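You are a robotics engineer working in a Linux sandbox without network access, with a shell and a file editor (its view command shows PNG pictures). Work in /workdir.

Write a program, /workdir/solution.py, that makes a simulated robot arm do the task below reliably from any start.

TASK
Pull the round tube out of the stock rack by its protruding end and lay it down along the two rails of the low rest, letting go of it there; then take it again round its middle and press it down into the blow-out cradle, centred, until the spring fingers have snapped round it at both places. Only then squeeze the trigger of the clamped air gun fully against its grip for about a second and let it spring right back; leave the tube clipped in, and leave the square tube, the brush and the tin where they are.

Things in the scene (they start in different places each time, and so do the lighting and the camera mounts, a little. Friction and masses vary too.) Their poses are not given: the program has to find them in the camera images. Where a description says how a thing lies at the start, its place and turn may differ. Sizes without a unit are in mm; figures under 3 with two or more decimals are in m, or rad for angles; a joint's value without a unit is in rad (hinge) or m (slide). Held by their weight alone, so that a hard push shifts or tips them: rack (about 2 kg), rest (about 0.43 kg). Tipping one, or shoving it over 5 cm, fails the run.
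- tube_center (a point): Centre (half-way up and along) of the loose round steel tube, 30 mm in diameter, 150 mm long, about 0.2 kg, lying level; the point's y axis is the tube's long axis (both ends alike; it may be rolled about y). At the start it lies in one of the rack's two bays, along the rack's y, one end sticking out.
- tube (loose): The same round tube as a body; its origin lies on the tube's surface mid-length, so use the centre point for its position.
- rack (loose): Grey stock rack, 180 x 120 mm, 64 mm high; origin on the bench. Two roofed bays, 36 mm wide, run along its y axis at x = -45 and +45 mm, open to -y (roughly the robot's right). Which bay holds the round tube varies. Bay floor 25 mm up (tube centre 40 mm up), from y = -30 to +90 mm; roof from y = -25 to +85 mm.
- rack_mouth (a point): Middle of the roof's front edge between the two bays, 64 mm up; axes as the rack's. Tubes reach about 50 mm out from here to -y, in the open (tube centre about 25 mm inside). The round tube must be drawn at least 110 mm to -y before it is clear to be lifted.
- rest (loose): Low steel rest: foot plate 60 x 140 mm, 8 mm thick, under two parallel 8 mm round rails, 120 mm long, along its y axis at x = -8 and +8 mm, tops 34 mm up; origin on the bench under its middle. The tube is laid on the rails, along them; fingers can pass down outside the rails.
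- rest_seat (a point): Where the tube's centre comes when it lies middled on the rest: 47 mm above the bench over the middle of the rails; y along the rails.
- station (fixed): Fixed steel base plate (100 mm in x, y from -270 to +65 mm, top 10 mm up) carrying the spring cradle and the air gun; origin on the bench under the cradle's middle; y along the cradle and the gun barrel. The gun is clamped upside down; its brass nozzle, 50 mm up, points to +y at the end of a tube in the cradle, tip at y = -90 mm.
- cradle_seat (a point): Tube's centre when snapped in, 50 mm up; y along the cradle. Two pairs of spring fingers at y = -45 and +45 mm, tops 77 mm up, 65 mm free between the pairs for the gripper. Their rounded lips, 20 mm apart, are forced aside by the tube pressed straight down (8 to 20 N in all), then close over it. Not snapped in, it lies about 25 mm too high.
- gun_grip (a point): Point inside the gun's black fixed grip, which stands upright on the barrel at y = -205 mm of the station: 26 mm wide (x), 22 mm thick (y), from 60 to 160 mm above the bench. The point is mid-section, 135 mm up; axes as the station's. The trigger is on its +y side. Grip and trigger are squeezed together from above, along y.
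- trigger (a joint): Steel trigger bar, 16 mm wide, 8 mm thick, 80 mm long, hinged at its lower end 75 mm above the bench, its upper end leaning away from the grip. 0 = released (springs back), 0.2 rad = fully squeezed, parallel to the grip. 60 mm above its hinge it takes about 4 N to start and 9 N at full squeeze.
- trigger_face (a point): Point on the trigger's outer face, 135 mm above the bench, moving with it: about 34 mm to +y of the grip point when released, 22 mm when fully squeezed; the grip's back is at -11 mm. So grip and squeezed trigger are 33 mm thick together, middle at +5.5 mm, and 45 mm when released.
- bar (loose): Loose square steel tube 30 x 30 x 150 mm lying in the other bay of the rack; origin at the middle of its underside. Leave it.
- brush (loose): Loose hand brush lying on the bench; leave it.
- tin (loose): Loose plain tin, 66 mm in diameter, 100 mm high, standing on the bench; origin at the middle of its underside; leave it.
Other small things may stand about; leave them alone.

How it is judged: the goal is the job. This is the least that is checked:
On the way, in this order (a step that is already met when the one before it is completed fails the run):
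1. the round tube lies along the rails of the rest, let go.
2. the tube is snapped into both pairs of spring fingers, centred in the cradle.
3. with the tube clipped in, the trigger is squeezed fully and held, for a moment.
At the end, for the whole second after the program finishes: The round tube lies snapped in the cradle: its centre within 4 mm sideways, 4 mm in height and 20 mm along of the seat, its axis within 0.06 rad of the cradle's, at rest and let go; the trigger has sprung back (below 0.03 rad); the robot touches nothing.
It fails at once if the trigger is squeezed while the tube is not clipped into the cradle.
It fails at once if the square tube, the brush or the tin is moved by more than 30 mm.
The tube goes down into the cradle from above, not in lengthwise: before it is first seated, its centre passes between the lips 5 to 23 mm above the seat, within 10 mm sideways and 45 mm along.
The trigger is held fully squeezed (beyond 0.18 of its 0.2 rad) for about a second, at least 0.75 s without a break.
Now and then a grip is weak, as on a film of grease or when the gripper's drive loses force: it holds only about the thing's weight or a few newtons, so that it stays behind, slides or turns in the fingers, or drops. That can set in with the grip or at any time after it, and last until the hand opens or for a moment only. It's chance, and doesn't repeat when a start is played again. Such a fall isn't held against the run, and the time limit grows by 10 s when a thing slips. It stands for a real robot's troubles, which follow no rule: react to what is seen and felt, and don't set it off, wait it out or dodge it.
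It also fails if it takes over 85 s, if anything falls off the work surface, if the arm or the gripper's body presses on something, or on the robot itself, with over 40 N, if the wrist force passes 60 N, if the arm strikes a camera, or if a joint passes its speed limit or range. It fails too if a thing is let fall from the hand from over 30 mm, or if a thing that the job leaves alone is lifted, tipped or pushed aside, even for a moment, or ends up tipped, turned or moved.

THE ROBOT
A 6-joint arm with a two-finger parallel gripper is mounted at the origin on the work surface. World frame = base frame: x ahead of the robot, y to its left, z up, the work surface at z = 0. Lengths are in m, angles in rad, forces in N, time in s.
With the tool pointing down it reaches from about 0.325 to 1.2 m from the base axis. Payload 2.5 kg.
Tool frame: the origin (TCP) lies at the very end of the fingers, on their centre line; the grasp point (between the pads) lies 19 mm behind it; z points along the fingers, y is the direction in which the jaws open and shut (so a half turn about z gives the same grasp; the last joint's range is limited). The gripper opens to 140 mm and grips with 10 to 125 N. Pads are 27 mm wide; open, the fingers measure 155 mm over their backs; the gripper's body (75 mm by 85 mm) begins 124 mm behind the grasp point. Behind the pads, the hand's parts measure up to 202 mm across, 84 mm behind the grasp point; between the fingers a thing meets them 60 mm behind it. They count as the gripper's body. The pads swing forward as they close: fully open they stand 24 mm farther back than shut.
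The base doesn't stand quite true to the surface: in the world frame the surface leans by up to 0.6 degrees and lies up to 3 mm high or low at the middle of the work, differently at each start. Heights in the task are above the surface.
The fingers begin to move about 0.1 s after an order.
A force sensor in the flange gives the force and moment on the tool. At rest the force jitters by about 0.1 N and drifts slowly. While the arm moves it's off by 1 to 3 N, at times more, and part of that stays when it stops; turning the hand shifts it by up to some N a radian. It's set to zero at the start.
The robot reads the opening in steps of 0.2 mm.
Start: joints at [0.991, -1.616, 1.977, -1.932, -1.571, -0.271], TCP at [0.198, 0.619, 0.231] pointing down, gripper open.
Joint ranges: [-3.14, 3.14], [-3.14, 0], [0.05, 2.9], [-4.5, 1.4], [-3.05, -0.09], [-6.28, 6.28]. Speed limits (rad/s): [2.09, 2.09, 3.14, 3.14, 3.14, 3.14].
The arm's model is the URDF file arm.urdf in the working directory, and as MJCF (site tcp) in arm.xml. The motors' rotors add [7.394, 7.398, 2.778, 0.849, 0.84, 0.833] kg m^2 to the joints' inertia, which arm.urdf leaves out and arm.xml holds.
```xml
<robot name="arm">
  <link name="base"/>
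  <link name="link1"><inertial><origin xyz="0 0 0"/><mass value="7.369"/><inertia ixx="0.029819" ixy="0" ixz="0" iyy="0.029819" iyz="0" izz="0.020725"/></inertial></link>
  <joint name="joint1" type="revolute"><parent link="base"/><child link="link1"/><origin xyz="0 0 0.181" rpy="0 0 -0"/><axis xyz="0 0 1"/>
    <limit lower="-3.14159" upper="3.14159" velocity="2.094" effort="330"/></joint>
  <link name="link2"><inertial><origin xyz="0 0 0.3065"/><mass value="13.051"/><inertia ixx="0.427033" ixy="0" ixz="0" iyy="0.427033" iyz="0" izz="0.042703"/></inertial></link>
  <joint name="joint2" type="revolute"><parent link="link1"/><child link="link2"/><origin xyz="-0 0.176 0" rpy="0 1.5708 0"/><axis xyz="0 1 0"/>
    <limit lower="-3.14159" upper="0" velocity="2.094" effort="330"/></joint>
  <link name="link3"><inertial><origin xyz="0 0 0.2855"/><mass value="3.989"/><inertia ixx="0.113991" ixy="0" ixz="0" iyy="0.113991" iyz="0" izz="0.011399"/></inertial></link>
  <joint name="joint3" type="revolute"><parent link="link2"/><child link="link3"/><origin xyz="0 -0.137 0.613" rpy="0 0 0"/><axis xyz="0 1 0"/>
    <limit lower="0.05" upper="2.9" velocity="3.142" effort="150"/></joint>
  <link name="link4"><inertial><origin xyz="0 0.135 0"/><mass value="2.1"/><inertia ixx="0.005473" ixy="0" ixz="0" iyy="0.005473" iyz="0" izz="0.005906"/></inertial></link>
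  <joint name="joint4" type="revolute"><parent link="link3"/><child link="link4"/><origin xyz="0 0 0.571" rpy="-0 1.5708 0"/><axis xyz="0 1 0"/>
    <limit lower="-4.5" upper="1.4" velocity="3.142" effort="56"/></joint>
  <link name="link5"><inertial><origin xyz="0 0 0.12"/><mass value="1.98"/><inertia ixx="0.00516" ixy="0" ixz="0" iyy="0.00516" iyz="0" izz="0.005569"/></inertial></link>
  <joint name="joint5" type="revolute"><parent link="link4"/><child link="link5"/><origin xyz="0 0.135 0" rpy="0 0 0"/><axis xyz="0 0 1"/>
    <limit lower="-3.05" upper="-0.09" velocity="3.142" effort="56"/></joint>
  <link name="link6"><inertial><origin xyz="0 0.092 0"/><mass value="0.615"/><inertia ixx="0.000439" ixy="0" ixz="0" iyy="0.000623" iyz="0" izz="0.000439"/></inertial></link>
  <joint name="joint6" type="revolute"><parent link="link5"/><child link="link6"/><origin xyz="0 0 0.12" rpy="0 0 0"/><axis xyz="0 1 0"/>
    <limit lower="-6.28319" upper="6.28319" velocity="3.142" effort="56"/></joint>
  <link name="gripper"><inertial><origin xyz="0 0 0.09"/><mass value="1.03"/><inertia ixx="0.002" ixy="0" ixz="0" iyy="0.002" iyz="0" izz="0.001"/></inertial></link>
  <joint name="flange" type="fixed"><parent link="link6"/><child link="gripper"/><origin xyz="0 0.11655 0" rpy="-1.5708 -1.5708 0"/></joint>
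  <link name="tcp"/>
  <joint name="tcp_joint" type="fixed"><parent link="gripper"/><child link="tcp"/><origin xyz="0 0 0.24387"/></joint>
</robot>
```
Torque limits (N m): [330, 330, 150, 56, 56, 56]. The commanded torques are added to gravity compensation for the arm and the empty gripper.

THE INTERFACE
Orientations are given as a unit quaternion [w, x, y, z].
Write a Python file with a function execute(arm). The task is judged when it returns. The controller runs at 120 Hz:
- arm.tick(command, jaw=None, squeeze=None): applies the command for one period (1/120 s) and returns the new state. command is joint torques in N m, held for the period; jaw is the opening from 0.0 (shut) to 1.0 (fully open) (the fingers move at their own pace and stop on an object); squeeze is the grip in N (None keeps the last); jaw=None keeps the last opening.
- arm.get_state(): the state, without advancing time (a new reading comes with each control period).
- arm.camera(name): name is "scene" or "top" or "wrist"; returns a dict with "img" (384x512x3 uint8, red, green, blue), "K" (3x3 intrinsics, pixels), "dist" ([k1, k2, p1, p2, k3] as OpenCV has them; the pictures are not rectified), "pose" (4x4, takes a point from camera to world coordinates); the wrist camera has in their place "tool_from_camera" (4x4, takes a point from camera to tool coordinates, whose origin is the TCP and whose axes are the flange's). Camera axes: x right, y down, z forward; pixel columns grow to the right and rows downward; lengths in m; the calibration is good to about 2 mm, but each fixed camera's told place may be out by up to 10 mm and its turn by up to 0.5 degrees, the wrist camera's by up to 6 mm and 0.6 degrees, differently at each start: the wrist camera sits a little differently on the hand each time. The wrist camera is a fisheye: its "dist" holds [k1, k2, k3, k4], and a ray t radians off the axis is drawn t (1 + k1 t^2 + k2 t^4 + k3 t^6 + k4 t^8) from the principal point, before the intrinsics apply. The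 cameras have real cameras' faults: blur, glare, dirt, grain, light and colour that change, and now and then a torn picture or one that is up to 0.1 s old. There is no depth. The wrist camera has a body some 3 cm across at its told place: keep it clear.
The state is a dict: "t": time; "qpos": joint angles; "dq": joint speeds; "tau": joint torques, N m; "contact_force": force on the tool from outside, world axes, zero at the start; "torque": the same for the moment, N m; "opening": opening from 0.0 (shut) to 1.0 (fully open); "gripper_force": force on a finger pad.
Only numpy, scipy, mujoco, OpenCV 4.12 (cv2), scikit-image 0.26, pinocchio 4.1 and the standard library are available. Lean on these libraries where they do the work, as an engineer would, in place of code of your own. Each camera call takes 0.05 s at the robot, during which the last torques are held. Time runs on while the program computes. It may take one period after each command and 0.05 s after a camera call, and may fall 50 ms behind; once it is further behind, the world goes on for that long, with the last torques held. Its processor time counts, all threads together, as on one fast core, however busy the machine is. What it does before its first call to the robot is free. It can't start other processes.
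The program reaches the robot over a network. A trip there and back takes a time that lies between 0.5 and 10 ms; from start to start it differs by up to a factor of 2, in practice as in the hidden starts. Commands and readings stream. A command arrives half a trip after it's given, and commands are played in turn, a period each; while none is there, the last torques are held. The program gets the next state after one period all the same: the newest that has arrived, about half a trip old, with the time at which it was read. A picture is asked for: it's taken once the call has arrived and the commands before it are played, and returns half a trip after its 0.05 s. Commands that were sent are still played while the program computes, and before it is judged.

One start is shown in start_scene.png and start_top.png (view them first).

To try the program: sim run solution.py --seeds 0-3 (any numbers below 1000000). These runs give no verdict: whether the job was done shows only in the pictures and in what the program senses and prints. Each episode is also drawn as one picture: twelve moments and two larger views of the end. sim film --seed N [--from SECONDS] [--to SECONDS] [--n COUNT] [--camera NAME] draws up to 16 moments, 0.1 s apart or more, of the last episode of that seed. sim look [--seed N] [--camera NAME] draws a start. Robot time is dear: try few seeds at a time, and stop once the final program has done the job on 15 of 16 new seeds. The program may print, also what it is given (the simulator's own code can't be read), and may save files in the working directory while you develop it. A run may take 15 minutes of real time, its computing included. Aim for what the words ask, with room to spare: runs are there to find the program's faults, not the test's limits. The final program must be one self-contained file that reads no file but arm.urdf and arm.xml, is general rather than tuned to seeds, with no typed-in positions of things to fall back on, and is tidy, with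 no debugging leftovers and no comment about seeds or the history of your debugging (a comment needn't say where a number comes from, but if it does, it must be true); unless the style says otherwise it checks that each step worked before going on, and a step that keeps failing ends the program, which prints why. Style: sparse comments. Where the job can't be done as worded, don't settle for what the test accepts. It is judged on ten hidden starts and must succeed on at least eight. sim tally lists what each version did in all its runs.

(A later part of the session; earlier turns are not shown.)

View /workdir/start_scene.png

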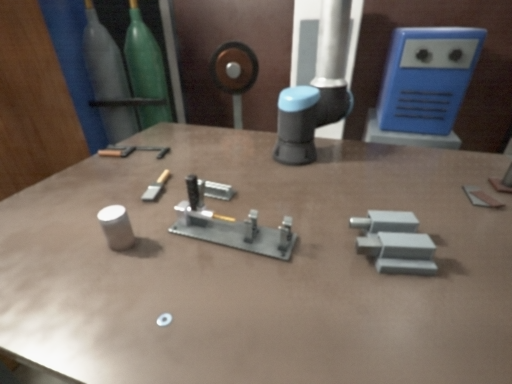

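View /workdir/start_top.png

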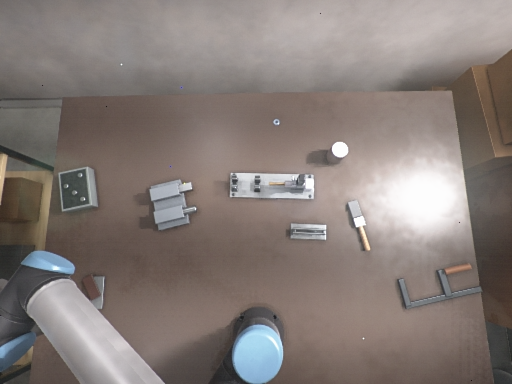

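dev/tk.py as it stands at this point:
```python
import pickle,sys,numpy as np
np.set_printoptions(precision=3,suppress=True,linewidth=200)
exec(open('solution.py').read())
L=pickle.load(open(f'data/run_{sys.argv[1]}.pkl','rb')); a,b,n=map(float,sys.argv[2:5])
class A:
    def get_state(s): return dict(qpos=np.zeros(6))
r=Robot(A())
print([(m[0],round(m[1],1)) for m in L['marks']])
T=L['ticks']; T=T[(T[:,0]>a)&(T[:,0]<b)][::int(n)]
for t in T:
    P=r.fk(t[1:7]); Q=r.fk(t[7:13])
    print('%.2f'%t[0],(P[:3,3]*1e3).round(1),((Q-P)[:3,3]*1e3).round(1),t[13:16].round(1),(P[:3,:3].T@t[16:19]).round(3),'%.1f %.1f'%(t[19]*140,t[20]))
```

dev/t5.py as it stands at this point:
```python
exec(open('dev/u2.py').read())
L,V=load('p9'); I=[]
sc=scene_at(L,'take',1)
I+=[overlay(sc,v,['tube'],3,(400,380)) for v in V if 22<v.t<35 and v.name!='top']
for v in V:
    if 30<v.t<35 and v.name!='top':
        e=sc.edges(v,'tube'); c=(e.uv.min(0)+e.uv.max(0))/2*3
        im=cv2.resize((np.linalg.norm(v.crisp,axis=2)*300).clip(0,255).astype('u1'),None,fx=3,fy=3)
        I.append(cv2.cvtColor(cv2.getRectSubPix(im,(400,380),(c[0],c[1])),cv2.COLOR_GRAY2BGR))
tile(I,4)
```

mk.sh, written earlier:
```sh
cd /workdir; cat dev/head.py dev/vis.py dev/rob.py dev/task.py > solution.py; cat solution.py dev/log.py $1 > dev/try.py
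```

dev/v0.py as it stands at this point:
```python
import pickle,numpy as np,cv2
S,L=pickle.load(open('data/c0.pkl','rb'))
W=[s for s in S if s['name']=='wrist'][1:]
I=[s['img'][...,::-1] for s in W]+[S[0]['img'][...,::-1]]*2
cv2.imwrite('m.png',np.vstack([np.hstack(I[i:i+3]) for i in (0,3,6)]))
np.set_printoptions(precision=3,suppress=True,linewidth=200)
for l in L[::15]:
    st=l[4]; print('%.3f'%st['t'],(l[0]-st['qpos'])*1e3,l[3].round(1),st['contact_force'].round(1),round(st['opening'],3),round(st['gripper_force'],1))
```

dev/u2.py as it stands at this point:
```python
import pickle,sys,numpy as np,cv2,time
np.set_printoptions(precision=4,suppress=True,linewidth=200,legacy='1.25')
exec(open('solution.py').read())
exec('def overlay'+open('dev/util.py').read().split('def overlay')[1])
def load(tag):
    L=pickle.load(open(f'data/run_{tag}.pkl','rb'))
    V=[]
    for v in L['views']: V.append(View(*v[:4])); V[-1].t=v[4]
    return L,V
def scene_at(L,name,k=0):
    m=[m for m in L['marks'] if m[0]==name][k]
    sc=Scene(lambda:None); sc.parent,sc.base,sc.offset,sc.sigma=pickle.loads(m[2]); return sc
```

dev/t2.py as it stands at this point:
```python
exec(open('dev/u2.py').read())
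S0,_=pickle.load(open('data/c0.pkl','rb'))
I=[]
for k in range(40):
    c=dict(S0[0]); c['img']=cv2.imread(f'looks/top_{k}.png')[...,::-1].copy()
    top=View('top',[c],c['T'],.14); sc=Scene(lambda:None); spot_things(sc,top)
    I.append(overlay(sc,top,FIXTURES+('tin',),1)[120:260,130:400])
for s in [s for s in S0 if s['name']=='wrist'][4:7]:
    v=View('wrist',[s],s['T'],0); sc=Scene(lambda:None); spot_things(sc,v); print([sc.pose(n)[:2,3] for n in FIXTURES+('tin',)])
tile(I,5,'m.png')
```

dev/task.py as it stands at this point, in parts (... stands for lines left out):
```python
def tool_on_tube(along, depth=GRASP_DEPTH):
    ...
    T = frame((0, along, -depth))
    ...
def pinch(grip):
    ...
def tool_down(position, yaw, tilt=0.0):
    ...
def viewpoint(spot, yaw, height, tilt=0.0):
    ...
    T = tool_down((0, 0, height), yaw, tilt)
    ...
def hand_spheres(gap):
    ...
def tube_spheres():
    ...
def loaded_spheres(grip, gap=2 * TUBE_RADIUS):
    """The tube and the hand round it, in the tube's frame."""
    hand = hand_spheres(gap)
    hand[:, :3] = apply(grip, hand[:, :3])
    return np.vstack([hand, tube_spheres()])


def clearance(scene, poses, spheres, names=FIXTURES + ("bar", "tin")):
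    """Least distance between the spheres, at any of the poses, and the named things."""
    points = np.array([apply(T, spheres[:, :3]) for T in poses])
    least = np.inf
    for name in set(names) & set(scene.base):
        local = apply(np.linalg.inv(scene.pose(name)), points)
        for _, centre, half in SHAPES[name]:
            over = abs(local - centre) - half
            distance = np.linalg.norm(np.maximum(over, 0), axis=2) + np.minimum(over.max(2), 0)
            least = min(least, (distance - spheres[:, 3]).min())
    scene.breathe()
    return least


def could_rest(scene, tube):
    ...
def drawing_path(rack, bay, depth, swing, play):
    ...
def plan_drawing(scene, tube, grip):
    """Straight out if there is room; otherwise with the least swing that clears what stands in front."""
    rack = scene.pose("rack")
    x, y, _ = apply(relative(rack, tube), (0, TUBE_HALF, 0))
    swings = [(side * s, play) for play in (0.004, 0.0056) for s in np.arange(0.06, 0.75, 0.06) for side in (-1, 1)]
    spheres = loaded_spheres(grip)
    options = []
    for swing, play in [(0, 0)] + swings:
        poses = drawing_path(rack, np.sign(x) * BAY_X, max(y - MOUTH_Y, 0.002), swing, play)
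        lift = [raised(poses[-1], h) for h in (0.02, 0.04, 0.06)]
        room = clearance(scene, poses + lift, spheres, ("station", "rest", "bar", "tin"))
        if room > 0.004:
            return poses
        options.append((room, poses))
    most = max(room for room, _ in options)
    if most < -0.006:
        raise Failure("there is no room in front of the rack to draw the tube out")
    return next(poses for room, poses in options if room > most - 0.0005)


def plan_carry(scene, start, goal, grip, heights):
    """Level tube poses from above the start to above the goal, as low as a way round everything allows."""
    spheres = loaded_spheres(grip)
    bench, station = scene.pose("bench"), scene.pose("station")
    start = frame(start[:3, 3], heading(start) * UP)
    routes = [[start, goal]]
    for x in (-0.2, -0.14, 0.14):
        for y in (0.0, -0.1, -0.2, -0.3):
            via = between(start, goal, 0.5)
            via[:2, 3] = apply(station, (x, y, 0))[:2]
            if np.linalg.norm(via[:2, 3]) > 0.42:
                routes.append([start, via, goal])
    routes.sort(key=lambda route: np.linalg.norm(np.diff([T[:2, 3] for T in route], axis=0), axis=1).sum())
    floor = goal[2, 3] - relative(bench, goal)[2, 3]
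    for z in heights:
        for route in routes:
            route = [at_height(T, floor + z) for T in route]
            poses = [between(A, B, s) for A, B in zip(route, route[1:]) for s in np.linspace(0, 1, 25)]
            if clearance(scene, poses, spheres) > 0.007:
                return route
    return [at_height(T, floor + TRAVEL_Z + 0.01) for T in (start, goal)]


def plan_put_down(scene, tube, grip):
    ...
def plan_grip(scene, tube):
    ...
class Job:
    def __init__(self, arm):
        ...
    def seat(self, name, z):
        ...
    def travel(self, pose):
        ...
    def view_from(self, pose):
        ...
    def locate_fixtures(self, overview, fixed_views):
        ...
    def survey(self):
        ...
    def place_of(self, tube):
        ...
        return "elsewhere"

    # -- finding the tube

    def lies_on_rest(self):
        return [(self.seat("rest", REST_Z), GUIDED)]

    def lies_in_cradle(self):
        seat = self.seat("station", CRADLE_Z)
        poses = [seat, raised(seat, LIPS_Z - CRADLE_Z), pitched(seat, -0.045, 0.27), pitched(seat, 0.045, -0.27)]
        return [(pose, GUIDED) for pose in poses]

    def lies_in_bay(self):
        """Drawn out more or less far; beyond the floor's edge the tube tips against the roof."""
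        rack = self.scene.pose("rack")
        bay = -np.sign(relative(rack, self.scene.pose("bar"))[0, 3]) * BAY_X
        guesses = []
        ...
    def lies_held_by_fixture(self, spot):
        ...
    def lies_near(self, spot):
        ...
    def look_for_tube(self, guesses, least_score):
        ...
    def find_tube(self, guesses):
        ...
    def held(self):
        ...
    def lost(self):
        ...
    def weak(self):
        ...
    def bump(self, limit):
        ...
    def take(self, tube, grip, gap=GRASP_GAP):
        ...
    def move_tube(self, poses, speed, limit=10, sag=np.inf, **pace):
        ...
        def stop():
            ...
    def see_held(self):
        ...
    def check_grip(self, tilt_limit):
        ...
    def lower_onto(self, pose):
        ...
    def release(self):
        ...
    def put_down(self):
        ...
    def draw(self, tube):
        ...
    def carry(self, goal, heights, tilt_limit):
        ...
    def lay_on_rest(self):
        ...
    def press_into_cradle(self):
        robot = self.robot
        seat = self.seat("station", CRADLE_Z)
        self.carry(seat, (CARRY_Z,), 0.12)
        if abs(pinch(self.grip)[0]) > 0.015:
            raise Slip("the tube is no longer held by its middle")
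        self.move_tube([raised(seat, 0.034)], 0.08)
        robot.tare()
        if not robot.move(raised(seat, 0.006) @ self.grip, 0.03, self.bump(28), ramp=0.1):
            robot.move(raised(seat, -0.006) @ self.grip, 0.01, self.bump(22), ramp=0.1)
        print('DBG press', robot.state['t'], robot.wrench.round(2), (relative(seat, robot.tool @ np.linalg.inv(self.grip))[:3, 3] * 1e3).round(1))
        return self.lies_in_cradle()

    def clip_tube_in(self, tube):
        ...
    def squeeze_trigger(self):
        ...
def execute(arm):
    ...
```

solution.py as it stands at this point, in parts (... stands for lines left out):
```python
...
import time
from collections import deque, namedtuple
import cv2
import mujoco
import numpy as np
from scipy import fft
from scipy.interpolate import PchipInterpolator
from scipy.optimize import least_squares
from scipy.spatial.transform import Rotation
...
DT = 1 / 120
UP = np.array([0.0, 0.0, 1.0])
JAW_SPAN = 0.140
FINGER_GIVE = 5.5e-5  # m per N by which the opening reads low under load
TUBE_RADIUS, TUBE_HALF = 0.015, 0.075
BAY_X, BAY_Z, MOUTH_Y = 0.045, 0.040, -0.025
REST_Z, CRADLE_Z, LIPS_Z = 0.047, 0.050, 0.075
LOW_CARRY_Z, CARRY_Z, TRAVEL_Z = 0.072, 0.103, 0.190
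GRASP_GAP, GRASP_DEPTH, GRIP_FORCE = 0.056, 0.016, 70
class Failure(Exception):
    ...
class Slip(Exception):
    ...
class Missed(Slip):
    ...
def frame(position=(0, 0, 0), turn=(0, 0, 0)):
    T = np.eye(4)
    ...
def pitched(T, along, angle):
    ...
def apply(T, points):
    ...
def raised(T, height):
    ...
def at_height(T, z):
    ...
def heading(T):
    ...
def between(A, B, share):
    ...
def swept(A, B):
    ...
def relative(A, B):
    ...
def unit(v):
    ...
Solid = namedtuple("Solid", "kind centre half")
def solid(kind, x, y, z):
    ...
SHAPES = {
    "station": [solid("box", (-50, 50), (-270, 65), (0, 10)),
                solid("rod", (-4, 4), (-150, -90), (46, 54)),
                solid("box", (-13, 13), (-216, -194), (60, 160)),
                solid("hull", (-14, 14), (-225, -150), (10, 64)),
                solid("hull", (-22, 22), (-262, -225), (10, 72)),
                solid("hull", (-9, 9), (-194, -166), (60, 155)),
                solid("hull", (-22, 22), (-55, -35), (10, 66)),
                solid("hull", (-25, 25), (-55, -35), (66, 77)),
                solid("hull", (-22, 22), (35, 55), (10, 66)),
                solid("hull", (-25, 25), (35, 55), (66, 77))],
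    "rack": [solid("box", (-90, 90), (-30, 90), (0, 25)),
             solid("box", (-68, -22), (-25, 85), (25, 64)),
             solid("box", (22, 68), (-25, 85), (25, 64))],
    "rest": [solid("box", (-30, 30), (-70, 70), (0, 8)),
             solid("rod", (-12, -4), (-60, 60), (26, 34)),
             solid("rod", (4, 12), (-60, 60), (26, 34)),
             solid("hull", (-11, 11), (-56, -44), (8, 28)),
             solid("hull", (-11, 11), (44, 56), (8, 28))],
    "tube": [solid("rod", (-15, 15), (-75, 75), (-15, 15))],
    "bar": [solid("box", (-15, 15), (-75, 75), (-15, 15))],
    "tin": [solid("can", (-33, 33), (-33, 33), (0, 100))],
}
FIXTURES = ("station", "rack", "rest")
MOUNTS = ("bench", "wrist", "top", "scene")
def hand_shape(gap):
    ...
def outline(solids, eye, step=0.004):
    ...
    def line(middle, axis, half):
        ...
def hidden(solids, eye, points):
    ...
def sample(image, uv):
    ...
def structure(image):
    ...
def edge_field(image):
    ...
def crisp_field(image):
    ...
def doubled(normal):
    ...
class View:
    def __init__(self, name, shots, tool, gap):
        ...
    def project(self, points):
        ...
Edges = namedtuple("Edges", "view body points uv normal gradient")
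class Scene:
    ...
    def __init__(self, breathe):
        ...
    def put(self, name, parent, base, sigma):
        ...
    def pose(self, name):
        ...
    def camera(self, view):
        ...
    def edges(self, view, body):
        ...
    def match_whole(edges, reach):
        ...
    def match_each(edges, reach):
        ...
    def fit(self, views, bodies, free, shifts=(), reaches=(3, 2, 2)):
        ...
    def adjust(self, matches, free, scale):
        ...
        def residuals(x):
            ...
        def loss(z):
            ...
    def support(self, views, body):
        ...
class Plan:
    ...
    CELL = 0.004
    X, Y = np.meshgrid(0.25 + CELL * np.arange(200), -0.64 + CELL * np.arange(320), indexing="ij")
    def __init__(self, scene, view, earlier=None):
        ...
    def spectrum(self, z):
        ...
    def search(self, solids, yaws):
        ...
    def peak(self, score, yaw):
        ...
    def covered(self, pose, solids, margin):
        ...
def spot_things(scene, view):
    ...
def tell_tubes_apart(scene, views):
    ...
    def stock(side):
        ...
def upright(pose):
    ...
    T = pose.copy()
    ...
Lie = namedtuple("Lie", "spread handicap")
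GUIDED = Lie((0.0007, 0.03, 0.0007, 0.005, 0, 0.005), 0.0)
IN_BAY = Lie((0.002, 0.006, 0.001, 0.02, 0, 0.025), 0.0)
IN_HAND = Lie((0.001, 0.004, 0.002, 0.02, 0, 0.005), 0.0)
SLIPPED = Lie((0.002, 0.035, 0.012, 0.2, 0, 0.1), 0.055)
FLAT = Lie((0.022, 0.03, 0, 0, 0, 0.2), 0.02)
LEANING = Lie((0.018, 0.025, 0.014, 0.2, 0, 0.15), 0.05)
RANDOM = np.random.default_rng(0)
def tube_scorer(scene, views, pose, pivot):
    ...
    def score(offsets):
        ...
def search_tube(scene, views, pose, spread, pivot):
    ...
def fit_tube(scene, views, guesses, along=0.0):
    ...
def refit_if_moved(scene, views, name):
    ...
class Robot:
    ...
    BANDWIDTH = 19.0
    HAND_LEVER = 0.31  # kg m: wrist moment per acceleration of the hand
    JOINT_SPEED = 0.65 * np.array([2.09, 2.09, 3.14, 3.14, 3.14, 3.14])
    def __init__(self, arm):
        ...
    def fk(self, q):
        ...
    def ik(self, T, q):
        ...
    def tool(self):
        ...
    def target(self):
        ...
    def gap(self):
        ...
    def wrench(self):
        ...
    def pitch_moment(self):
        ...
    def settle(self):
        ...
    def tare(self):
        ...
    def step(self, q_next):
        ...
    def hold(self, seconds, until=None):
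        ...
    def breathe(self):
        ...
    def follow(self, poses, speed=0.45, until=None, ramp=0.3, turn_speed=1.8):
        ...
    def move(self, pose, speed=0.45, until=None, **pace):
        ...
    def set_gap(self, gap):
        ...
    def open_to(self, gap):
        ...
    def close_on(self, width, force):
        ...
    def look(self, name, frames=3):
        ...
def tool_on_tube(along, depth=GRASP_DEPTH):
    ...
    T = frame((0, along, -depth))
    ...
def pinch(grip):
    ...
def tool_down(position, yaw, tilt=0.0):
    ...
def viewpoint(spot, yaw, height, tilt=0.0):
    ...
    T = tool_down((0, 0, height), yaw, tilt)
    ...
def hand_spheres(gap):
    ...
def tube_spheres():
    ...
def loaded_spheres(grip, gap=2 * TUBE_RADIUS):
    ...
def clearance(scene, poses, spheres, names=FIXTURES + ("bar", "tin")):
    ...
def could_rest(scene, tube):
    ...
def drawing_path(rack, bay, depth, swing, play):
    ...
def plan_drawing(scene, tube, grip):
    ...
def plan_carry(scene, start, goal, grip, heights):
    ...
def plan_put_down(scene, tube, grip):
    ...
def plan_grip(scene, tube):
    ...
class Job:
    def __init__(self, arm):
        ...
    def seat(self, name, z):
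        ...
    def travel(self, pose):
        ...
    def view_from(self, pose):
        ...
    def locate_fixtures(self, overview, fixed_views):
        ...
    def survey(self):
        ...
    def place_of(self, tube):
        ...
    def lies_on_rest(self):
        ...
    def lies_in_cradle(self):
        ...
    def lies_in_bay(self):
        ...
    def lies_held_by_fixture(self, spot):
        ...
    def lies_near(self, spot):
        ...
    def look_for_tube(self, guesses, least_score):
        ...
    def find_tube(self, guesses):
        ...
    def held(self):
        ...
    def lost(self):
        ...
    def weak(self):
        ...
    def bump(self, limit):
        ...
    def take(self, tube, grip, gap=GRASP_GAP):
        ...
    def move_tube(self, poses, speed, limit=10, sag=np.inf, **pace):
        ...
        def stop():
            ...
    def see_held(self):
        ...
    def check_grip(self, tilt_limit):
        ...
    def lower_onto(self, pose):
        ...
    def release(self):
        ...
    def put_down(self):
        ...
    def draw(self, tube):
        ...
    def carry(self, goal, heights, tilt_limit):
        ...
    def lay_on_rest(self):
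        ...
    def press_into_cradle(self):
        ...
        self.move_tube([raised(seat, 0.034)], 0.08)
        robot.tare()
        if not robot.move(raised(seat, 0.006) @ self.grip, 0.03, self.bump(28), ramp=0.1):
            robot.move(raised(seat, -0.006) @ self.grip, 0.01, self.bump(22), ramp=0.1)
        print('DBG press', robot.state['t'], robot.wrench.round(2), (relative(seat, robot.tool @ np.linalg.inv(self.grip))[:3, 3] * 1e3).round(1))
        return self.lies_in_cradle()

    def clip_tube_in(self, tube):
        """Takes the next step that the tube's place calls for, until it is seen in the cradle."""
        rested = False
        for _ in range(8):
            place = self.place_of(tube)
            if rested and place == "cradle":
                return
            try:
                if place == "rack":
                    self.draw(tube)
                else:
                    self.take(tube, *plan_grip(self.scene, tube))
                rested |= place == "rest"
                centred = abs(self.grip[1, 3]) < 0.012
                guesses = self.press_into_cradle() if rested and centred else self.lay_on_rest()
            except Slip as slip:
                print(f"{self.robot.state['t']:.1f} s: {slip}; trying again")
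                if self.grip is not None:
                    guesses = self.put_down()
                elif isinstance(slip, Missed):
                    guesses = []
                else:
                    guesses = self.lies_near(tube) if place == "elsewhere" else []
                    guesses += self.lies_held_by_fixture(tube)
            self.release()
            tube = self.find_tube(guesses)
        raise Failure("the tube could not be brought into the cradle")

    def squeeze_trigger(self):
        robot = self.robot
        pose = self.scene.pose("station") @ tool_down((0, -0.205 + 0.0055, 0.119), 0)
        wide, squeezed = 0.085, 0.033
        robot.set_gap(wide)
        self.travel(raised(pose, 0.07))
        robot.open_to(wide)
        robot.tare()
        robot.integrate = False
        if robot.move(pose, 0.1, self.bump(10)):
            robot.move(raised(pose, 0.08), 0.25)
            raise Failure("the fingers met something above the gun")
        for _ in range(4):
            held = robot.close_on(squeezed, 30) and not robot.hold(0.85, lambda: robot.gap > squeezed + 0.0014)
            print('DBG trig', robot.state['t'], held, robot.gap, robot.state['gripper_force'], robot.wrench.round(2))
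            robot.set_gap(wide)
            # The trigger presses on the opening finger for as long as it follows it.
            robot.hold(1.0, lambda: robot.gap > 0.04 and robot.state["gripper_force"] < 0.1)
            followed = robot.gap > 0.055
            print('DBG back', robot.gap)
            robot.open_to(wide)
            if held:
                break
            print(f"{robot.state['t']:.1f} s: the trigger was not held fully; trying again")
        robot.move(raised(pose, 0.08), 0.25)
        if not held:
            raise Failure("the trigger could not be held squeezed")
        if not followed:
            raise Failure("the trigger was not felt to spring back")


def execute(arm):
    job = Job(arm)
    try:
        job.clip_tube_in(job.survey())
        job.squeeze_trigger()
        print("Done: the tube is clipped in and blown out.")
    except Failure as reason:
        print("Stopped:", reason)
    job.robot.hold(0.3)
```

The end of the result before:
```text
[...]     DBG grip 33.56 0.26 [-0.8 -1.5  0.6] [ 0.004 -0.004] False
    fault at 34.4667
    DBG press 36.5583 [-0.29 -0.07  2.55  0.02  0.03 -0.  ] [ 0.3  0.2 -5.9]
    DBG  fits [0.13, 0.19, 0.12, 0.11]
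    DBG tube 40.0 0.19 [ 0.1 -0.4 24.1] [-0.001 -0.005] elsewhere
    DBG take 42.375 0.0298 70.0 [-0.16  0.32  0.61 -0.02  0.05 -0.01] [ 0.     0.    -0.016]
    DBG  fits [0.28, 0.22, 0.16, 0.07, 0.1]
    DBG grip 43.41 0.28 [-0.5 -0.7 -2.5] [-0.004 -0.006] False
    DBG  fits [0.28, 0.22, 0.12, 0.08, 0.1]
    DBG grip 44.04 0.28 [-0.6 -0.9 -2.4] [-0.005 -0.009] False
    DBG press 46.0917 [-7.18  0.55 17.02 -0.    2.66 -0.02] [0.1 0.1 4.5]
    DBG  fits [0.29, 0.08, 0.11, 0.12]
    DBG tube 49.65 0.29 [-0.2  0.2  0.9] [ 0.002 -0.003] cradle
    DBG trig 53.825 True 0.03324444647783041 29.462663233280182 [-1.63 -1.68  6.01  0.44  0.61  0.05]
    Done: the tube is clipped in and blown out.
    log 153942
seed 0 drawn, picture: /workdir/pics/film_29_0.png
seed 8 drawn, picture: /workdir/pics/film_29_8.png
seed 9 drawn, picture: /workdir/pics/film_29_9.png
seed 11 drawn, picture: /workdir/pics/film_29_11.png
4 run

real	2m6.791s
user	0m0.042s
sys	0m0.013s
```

```bash
cd /workdir; cat > dev/t11.py <<'E'
exec(open('dev/u2.py').read())
S0,_=pickle.load(open('data/c0.pkl','rb'))
for tag in ('153402','153942','152367'):
    T=pickle.load(open(f'data/run_{tag}.pkl','rb'))['ticks']; T=T[T[:,0]>T[-1,0]-5]
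    g=T[:,19]*.14+T[:,20]*FINGER_GIVE; on=T[(g<.0342)&(T[:,20]>5),0]; print('trigger held',on[-1]-on[0],'gap',g[T[:,20]>25].mean())
class A:
    def get_state(s): return dict(qpos=np.array([0.991,-1.616,1.977,-1.932,-1.571,-0.271]),opening=0,gripper_force=0)
for k in range(40):
    c=dict(S0[0]); c['img']=cv2.imread(f'looks/top_{k}.png')[...,::-1].copy()
    j=Job(A()); r=j.robot; Q=[]
    def step(q): r.refs.append(q); Q.append(q); r.still=99
    r.step=step; r.breathe=j.scene.breathe=lambda:None; r.look=lambda *a:None; r.jaw=0; sc=j.scene
    sc.fit=lambda *a,**k:None; sc.support=lambda *a:1
    out=[]
    try:
        import builtins; P=print; builtins.print=lambda *a:None
        j.locate_fixtures(View('top',[c],c['T'],.14),[])
        builtins.print=P; out.append('%.1fs'%(len(Q)/120))
        for side in (-1,1):
            sc.put('bar','rack',frame((-side*BAY_X,0,BAY_Z)),np.zeros(6)); tube=sc.pose('rack')@frame((side*BAY_X,0,BAY_Z)); g=tool_on_tube(-.047,.013)
            try: p=plan_drawing(sc,tube,g)
            except Failure: out.append('BLOCKED'); continue
            j.travel(tube@raised(g,.065)); r.follow([T@g for T in p])
            rt=plan_carry(sc,raised(p[-1],.02),j.seat('rest',REST_Z),g,(LOW_CARRY_Z,CARRY_Z)); r.follow([T@g for T in rt])
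            out.append('sw %.2f room %.0f r %.3f route %d z %.3f rest %.0f'%(heading(relative(sc.pose('rack'),p[-1])),1e3*clearance(sc,p,loaded_spheres(g),('station','rest')),np.linalg.norm((p[-1]@g)[:2,3]),len(rt),rt[0][2,3],1e3*clearance(sc,[j.seat('rest',REST_Z)],loaded_spheres(g,.056),('station','tin'))))
        s=j.seat('rest',REST_Z)
        for spot,h,t in (((0,.01,0),.125,-.25),((-.11,.04,0),.14,0)): j.view_from(viewpoint(apply(s,spot),heading(s)+np.pi/2,h,t))
        g,_=plan_grip(sc,s); rt=plan_carry(sc,s,j.seat('station',CRADLE_Z),g,(CARRY_Z,)); r.follow([T@g for T in rt]); out.append('| %d %.3f'%(len(rt),rt[0][2,3]))
    except Failure as e: builtins.print=P; out.append(str(e))
    Q=np.array(Q); print(k,*out,'q3max %.2f'%Q[:,2].max())
E
python dev/t11.py
```

```text
trigger held 1.0 gap 0.03324398801486751
trigger held 1.0 gap 0.03324502526763552
trigger held 1.0 gap 0.033253653064475246
0 6.7s sw 0.00 room 92 r 0.411 route 3 z 0.072 rest 22 sw 0.00 room 19 r 0.494 route 2 z 0.072 rest 22 | 2 0.103 q3max 2.59
1 7.9s sw -0.00 room 34 r 0.582 route 2 z 0.103 rest 115 sw -0.00 room 86 r 0.672 route 2 z 0.103 rest 115 | 2 0.103 q3max 2.47
2 7.1s sw 0.00 room 60 r 0.478 route 2 z 0.072 rest 47 sw -0.18 room -2 r 0.542 route 2 z 0.072 rest 47 | 2 0.103 q3max 2.48
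3 7.2s sw 0.00 room 20 r 0.518 route 2 z 0.072 rest 77 sw -0.18 room 9 r 0.585 route 2 z 0.072 rest 77 | 2 0.103 q3max 2.46
4 7.5s sw -0.00 room 50 r 0.554 route 2 z 0.072 rest 42 sw -0.12 room 9 r 0.626 route 3 z 0.072 rest 42 | 2 0.103 q3max 2.50
5 7.4s sw -0.00 room 102 r 0.405 route 2 z 0.072 rest 64 sw -0.00 room 29 r 0.495 route 2 z 0.072 rest 64 | 2 0.103 q3max 2.60
6 7.0s sw -0.00 room 39 r 0.495 route 2 z 0.072 rest 55 sw -0.00 room 61 r 0.585 route 2 z 0.103 rest 55 | 2 0.103 q3max 2.54
7 7.2s sw 0.00 room 56 r 0.450 route 2 z 0.072 rest 37 sw -0.18 room -5 r 0.506 route 2 z 0.072 rest 37 | 2 0.103 q3max 2.53
8 7.2s sw 0.00 room 167 r 0.349 route 2 z 0.072 rest 7 sw 0.00 room 88 r 0.437 route 3 z 0.072 rest 7 | 3 0.103 q3max 2.68
9 7.0s sw 0.00 room 118 r 0.449 route 2 z 0.072 rest 51 sw 0.00 room 67 r 0.529 route 2 z 0.072 rest 51 | 2 0.103 q3max 2.53
10 7.3s sw -0.00 room 196 r 0.349 route 2 z 0.072 rest 175 sw -0.00 room 108 r 0.419 route 2 z 0.072 rest 175 | 2 0.103 q3max 2.68
11 7.1s sw -0.00 room 124 r 0.450 route 2 z 0.072 rest 37 sw -0.00 room 48 r 0.508 route 2 z 0.072 rest 37 | 2 0.103 q3max 2.53
12 7.2s sw 0.00 room 155 r 0.350 route 2 z 0.072 rest 74 sw 0.00 room 75 r 0.440 route 2 z 0.072 rest 74 | 3 0.103 q3max 2.67
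13 7.4s sw 0.00 room 127 r 0.457 route 2 z 0.072 rest 209 sw 0.00 room 51 r 0.547 route 2 z 0.072 rest 209 | 2 0.103 q3max 2.52
14 7.5s sw 0.54 room 0 r 0.669 route 2 z 0.103 rest 43 sw -0.00 room 17 r 0.690 route 2 z 0.103 rest 43 | 2 0.103 q3max 2.47
15 7.3s sw 0.00 room 165 r 0.363 route 2 z 0.072 rest 114 sw 0.00 room 85 r 0.431 route 2 z 0.072 rest 114 | 2 0.103 q3max 2.66
16 7.3s sw 0.00 room 150 r 0.498 route 2 z 0.072 rest 20 sw 0.00 room 160 r 0.588 route 2 z 0.072 rest 20 | 2 0.103 q3max 2.49
17 7.2s sw -0.00 room 152 r 0.440 route 2 z 0.072 rest 147 sw -0.00 room 120 r 0.530 route 2 z 0.072 rest 147 | 2 0.103 q3max 2.54
18 7.4s sw -0.00 room 105 r 0.520 route 2 z 0.072 rest 50 sw -0.00 room 30 r 0.605 route 2 z 0.072 rest 50 | 2 0.103 q3max 2.41
19 6.9s sw -0.00 room 71 r 0.513 route 2 z 0.072 rest 101 sw -0.00 room 22 r 0.598 route 2 z 0.072 rest 101 | 2 0.103 q3max 2.52
20 7.5s sw -0.00 room 45 r 0.528 route 3 z 0.072 rest 38 sw -0.06 room 8 r 0.611 route 3 z 0.103 rest 38 | 3 0.103 q3max 2.45
21 7.4s sw -0.00 room 114 r 0.399 route 2 z 0.072 rest 137 sw -0.00 room 41 r 0.483 route 2 z 0.072 rest 137 | 2 0.103 q3max 2.61
22 7.2s sw 0.00 room 162 r 0.435 route 2 z 0.072 rest 35 sw 0.00 room 85 r 0.513 route 2 z 0.072 rest 35 | 3 0.103 q3max 2.55
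23 7.0s sw 0.00 room 40 r 0.515 route 2 z 0.072 rest 38 sw -0.30 room -5 r 0.558 route 3 z 0.072 rest 38 | 2 0.103 q3max 2.51
24 7.5s sw 0.00 room 163 r 0.394 route 2 z 0.072 rest 128 sw 0.00 room 89 r 0.473 route 2 z 0.072 rest 128 | 2 0.103 q3max 2.62
25 7.0s sw -0.00 room 104 r 0.406 route 2 z 0.072 rest 97 sw -0.00 room 44 r 0.480 route 2 z 0.072 rest 97 | 2 0.103 q3max 2.59
26 7.4s sw 0.00 room 65 r 0.553 route 2 z 0.072 rest 94 sw 0.00 room 67 r 0.642 route 2 z 0.072 rest 94 | 2 0.103 q3max 2.46
27 7.4s sw -0.00 room 202 r 0.393 route 2 z 0.072 rest 86 sw -0.00 room 119 r 0.474 route 2 z 0.072 rest 86 | 3 0.103 q3max 2.61
28 7.0s sw 0.00 room 184 r 0.370 route 2 z 0.072 rest 65 sw 0.00 room 116 r 0.449 route 2 z 0.072 rest 65 | 2 0.103 q3max 2.65
29 7.2s sw -0.00 room 162 r 0.326 route 2 z 0.072 rest 67 sw -0.00 room 84 r 0.385 route 2 z 0.072 rest 67 | 3 0.103 q3max 2.71
30 7.1s sw -0.00 room 125 r 0.340 route 2 z 0.072 rest 41 sw -0.00 room 49 r 0.423 route 2 z 0.072 rest 41 | 2 0.103 q3max 2.69
31 7.5s sw -0.00 room 90 r 0.516 route 2 z 0.072 rest 117 sw -0.00 room 78 r 0.606 route 2 z 0.072 rest 117 | 2 0.103 q3max 2.42
32 7.0s sw -0.00 room 78 r 0.541 route 2 z 0.072 rest 36 sw -0.00 room 34 r 0.630 route 2 z 0.072 rest 36 | 2 0.103 q3max 2.38
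33 7.2s sw -0.00 room 139 r 0.516 route 2 z 0.072 rest 88 sw -0.00 room 63 r 0.605 route 2 z 0.072 rest 88 | 2 0.103 q3max 2.42
34 7.2s sw 0.00 room 124 r 0.377 route 2 z 0.072 rest 84 sw 0.00 room 47 r 0.465 route 2 z 0.072 rest 84 | 2 0.103 q3max 2.64
35 7.4s sw 0.00 room 32 r 0.472 route 3 z 0.072 rest 15 BLOCKED | 3 0.103 q3max 2.53
36 7.2s sw -0.00 room 202 r 0.420 route 2 z 0.072 rest 29 sw -0.00 room 137 r 0.509 route 2 z 0.072 rest 29 | 3 0.103 q3max 2.59
37 7.2s sw -0.00 room 152 r 0.397 route 2 z 0.072 rest 31 sw -0.00 room 128 r 0.487 route 2 z 0.072 rest 31 | 2 0.103 q3max 2.61
38 7.4s sw 0.00 room 88 r 0.580 route 2 z 0.072 rest 24 sw 0.00 room 19 r 0.667 route 3 z 0.072 rest 24 | 3 0.103 q3max 2.31
39 7.0s sw -0.00 room 85 r 0.466 route 2 z 0.072 rest 37 sw -0.00 room 31 r 0.554 route 2 z 0.072 rest 37 | 2 0.103 q3max 2.50
```

```bash
cd /workdir; python - <<'E'
s=open('dev/task.py').read()
s=s.replace('''def clearance(scene, poses, spheres, names=FIXTURES + ("bar", "tin")):
    """Least distance between the spheres, at any of the poses, and the named things."""
    points = np.array([apply(T, spheres[:, :3]) for T in poses])
    least = np.inf
''','''def clearances(scene, poses, spheres, names=FIXTURES + ("bar", "tin")):
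    """For each pose, the least distance between the spheres and the named things."""
    points = np.array([apply(T, spheres[:, :3]) for T in poses])
    least = np.full(len(poses), np.inf)
''')
s=s.replace('''            least = min(least, (distance - spheres[:, 3]).min())
    scene.breathe()
    return least
''','''            least = np.minimum(least, (distance - spheres[:, 3]).min(1))
    scene.breathe()
    return least


def clearance(scene, poses, spheres):
    return clearances(scene, poses, spheres).min()
''')
a=s.index('        room = clearance(scene, poses + lift'); b=s.index('def plan_carry')
s=s[:a]+'''        room = clearances(scene, poses + lift, spheres, ("station", "rest", "bar", "tin"))
        if room.min() > 0.004:
            return poses
        options.append((room.min() + np.minimum(room, 0.004).mean(), room.min(), poses))
    _, room, poses = max(options, key=lambda option: option[0])
    print('DBG room', room)
    if room < -0.006:
        raise Failure("there is no room in front of the rack to draw the tube out")
    return poses


'''+s[b:]
s=s.replace("(0.004, 0.0056)","(0.004, 0.0058)")
s=s.replace('''        if not robot.move(raised(seat, 0.006) @ self.grip, 0.03, self.bump(28), ramp=0.1):
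            robot.move(raised(seat, -0.006) @ self.grip, 0.01, self.bump(22), ramp=0.1)
''','''        blocked = robot.move(raised(seat, 0.007) @ self.grip, 0.03, self.bump(30), ramp=0.1)
        bottomed = not blocked and robot.move(raised(seat, -0.006) @ self.grip, 0.01, self.bump(22), ramp=0.1)
''')
s=s.replace('''        return self.lies_in_cradle()

    def clip''','''        return self.lies_in_cradle(felt=bottomed and not self.lost())

    def clip''')
s=s.replace('''    def lies_in_cradle(self):
        seat = self.seat("station", CRADLE_Z)
        poses = [seat, raised(seat, LIPS_Z - CRADLE_Z), pitched(seat, -0.045, 0.27), pitched(seat, 0.045, -0.27)]
        return [(pose, GUIDED) for pose in poses]
''','''    def lies_in_cradle(self, felt=False):
        """Seated, on the lips, or in at one end only. Unless it was felt to seat, that must be plain to see."""
        seat = self.seat("station", CRADLE_Z)
        unseated = [raised(seat, LIPS_Z - CRADLE_Z), pitched(seat, -0.045, 0.27), pitched(seat, 0.045, -0.27)]
        return [(seat, GUIDED._replace(handicap=0 if felt else 0.03))] + [(pose, GUIDED) for pose in unseated]
''')
open('dev/task.py','w').write(s)
E
sh dev/mk.sh; time sim run dev/try.py --seeds 23,29 | cut -c1-170 | grep -v 'DBG route\|DBG back\|fits'
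```

```text
seed 23: ran (53.42 s, 0.05 s of it while the program computed)
  peaks (forces smoothed over 0.04 s; joint_speed as a share of its limit): {'wrist_N': 19.49, 'joint_speed': 0.63}
  printed:
    DBG fixtures [0.69, 0.6, 0.61]
    DBG survey 12.55 0.29
    DBG room 0.0019906122150969117
    DBG swing -0.3
    DBG take 15.2167 0.0298 69.7 [-0.15  0.32  3.17 -0.06  0.33 -0.01] [ 0.         -0.04812366 -0.013     ]
    DBG grip 18.14 0.22 [  0.2  -2.4 -16.2] [ 0.003 -0.156] True
    18.1 s: the tube has moved in the fingers; trying again
    DBG grip 18.73 0.22 [  0.5  -2.2 -15.5] [-0.005 -0.174] True
    DBG lay 21.0083 18.36482673883438 [-1.85 -0.17  8.2   0.09  0.56  0.04] [ 0.5  0.6 -0.9]
    DBG tube 25.63 0.26 [0.6 1.3 0. ] [0.006 0.   ] elsewhere
    DBG take 28.0833 0.0291 69.2 [-1.1  -0.35  4.7  -0.09  0.4   0.01] [ 0.     0.    -0.006]
    DBG grip 29.32 0.21 [ 0.7 -1.5 -1.1] [-0.006 -0.025] False
    DBG grip 31.32 0.26 [-0.6 -1.3 -2.5] [-0.   -0.01] False
    DBG lay 32.4167 68.69759447872639 [-1.2   0.36  3.61  0.15  0.35 -0.  ] [ 0.  -0.   0.7]
    DBG tube 35.58 0.25 [-0.1 -0.2 -0.9] [-0.006 -0.003] rest
    DBG take 37.8417 0.03 68.8 [-2.25  1.84  5.59  0.36  0.65 -0.05] [ 0.     0.    -0.016]
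    DBG grip 39.04 0.25 [-0.2  1.1  1.6] [ 0.003 -0.025] False
    DBG grip 40.8 0.22 [-0.1 -1.   1.8] [-0.004 -0.025] False
    DBG press 43.375 [-8.05  1.08 16.47  0.29  2.85  0.06] [-0.2  0.2 -0.5]
    DBG tube 46.8 0.27 [-0.2  0.5 -0.7] [-0.004 -0.002] cradle
    DBG trig 50.8833 True 0.03324860515797138 29.538275599479675 [-1.66 -0.17  5.77  0.55  0.43  0.07]
    Done: the tube is clipped in and blown out.
    log 153777
seed 29: ran (46.91 s, 0.59 s of it while the program computed)
  peaks (forces smoothed over 0.04 s; joint_speed as a share of its limit): {'wrist_N': 10.29, 'joint_speed': 0.59}
  printed:
    DBG fixtures [0.66, 0.41, 0.48]
    DBG survey 13.3667 0.2
    DBG swing -1.5037674081509785e-17
    DBG take 15.8083 0.0298 69.6 [-0.79 -0.62  4.01 -0.06  0.22  0.02] [ 0.         -0.04916577 -0.013     ]
    DBG grip 18.35 0.13 [ 0.9 -0.3 -3.7] [-0.004 -0.024] False
    DBG grip 19.88 0.11 [ 1.  -0.2 -3.7] [ 0.002 -0.025] False
    DBG grip 22.33 0.28 [ 0.6  0.6 -3. ] [ 0.003 -0.011] False
    DBG lay 23.3833 69.42961033433676 [-1.54  0.98  5.95  0.47  0.4   0.06] [0.2 0.  1.4]
    DBG tube 26.47 0.21 [ 0.7  0.5 -0.6] [-0.005 -0.003] rest
    DBG take 28.8333 0.0302 69.4 [-0.87  1.39  3.47  0.24  0.34 -0.02] [ 0.     0.    -0.016]
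    DBG grip 30.03 0.18 [ 0.5 -1.   0.8] [-0.004 -0.024] False
    DBG sag
    DBG grip 30.9 0.18 [ 0.5 -1.4  0.9] [-0.004 -0.022] False
    DBG grip 33.51 0.2 [ 0.4 -1.1  1.1] [-0.005 -0.014] False
    DBG press 36.575 [-5.07 -0.7   9.32 -0.08  1.65 -0.01] [-0.5  0.3 -5.7]
    DBG tube 39.97 0.17 [-0.6 -0.3  0.1] [-0.003 -0.005] cradle
    DBG trig 44.0667 True 0.0332482527782917 29.53186869621277 [-1.72 -1.3   5.17  0.48  0.46  0.06]
    Done: the tube is clipped in and blown out.
    log 153353
seed 23 drawn, picture: /workdir/pics/film_31_23.png
seed 29 drawn, picture: /workdir/pics/film_31_29.png
2 run

real	1m50.042s
user	0m0.060s
sys	0m0.004s
```

```bash
cd /workdir; cp data/run_153353.pkl data/run_s29.pkl; python dev/tk.py s29 34.3 36.9 12 | cut -c1-130; cat > dev/t5.py <<'E'
exec(open('dev/u2.py').read())
L,V=load(sys.argv[1]); I=[]
sc=scene_at(L,'clip_tube_in'); print({k:sc.offset[k] for k in MOUNTS})
I+=[overlay(sc,v,['rack','tube','bar'],3,(400,380)) for v in (V[2],V[3],V[6],V[7])]
I+=[overlay(sc,v,['rest'],3,(400,380)) for v in (V[4],V[5])]
sc=scene_at(L,'squeeze_trigger')
I+=[overlay(sc,v,['tube'],3,(400,380)) for v in V[-3:-1]]
tile(I,4)
E
python dev/t5.py s29
```

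View /workdir/m.png

```text
[('survey', 0.0), ('locate_fixtures', 0.7), ('clip_tube_in', 13.4), ('draw', 13.4), ('take', 13.4), ('move_tube', 15.8), ('check_g
34.31 [558.1 171.2  64.7] [ 0.4 -0.3  0.3] [-1.1  1.5 -2. ] [-0.016  0.015 -0.014] 26.7 61.5
34.41 [558.  171.2  61.7] [ 0.5 -0.3  0.2] [-1.6  0.9 -2.2] [-0.006  0.009 -0.032] 26.7 61.5
34.51 [558.  171.2  58.7] [ 0.5 -0.2  0.3] [-1.6  0.6 -2.1] [-0.014  0.001 -0.025] 26.7 61.5
34.61 [558.5 171.2  56.2] [-0.  -0.2 -0.2] [-2.1  1.   2.4] [ 0.063 -0.007 -0.012] 26.7 61.3
34.71 [558.8 171.2  53.4] [-0.3 -0.3 -0.4] [-1.5  1.3  1. ] [ 0.099 -0.003 -0.007] 26.7 61.2
34.81 [558.7 171.2  50.2] [-0.2 -0.3 -0.3] [-1.   0.9  0.1] [ 0.077  0.004 -0.018] 26.7 61.1
34.91 [558.4 171.2  47.1] [ 0.1 -0.2 -0.1] [-0.9  0.4 -0.5] [ 0.062  0.009 -0.015] 26.7 61.0
35.01 [558.3 171.2  43.9] [ 0.2 -0.2  0. ] [-1.4  0.1 -1.2] [ 0.045  0.024 -0.014] 26.7 61.0
35.11 [558.1 171.2  40.9] [ 0.4 -0.3  0.3] [-1.2  0.5 -1.9] [ 0.012  0.036 -0.023] 26.7 60.9
35.21 [558.  171.2  40. ] [ 0.5 -0.3  0.5] [-1.5  0.8 -2.4] [ 0.001  0.031 -0.032] 26.7 60.9
35.31 [557.9 171.2  39.2] [ 0.6 -0.3  0.5] [-0.9  0.7 -2.3] [-0.028  0.018 -0.018] 26.7 60.9
35.41 [557.9 171.2  38.2] [ 0.6 -0.2  0.5] [-1.   1.  -2.4] [-0.016  0.019 -0.004] 26.7 60.8
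35.51 [557.9 171.2  37.1] [ 0.7 -0.2  0.6] [-0.9  1.3 -2.6] [-0.009  0.017 -0.02 ] 26.7 60.8
35.61 [557.8 171.2  36.1] [ 0.7 -0.2  0.6] [-1.   0.9 -3.1] [-0.024  0.014 -0.007] 26.7 60.8
35.71 [557.8 171.2  35. ] [ 0.8 -0.3  0.7] [-0.9  0.6 -3.1] [-0.023  0.025 -0.028] 26.7 60.8
35.81 [557.7 171.2  34. ] [ 0.8 -0.2  0.7] [-1.3  0.4 -3.5] [-0.035  0.005 -0.021] 26.7 60.8
35.91 [557.7 171.2  33. ] [ 0.8 -0.2  0.7] [-0.8  0.5 -3.6] [-0.033  0.021 -0.013] 26.7 60.8
36.01 [558.  171.2  32.5] [ 0.5 -0.2  0.2] [-6.6  0.6  7.6] [ 1.792 -0.003 -0.029] 26.7 61.9
36.11 [558.  171.2  31.9] [ 0.5 -0.2 -0.2] [-6.6  1.1  8.2] [ 1.8   -0.001 -0.019] 26.7 62.7
36.21 [558.  171.2  31.1] [ 0.5 -0.2 -0.4] [-6.6  0.4  8.8] [ 1.844  0.006 -0.02 ] 26.9 64.1
36.31 [558.  171.2  30.1] [ 0.5 -0.3 -0.4] [-6.6  0.7  8.4] [ 1.849  0.005 -0.009] 26.9 65.6
36.41 [558.  171.2  29.1] [ 0.5 -0.3 -0.4] [-6.6  0.8  8.3] [ 1.679  0.015 -0.039] 27.1 61.6
36.51 [558.  171.2  28.1] [ 0.5 -0.3 -0.3] [-6.5  0.7  8. ] [ 1.718  0.003 -0.03 ] 27.1 61.5
36.61 [557.9 171.2  27.9] [ 0.4 -0.2 -0.2] [-1.7 -0.8  1.9] [ 0.264 -0.44  -0.015] 27.1 60.9
36.71 [557.9 171.3  27.9] [ 0.1 -0.1 -0. ] [-3.5  0.3  5.7] [ 1.027 -0.212 -0.025] 27.1 61.2
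36.81 [557.8 171.3  27.8] [ 0.2 -0.1  0.1] [-0.7  1.3  1.3] [ 0.002  0.048 -0.008] 34.9 0.0
{'bench': array([ 0.    ,  0.    ,  0.001 , -0.0087, -0.0002,  0.    ]), 'wrist': array([-0.0006, -0.0036,  0.0014, -0.0008, -0.0001,  0.0069]), 'top': array([ 0.0005, -0.0008, -0.0058,  0.001 ,  0.0002,  0.006 ]), 'scene': array([ 0.0034, -0.0073,  0.0025, -0.0014,  0.0046, -0.002 ])}
```

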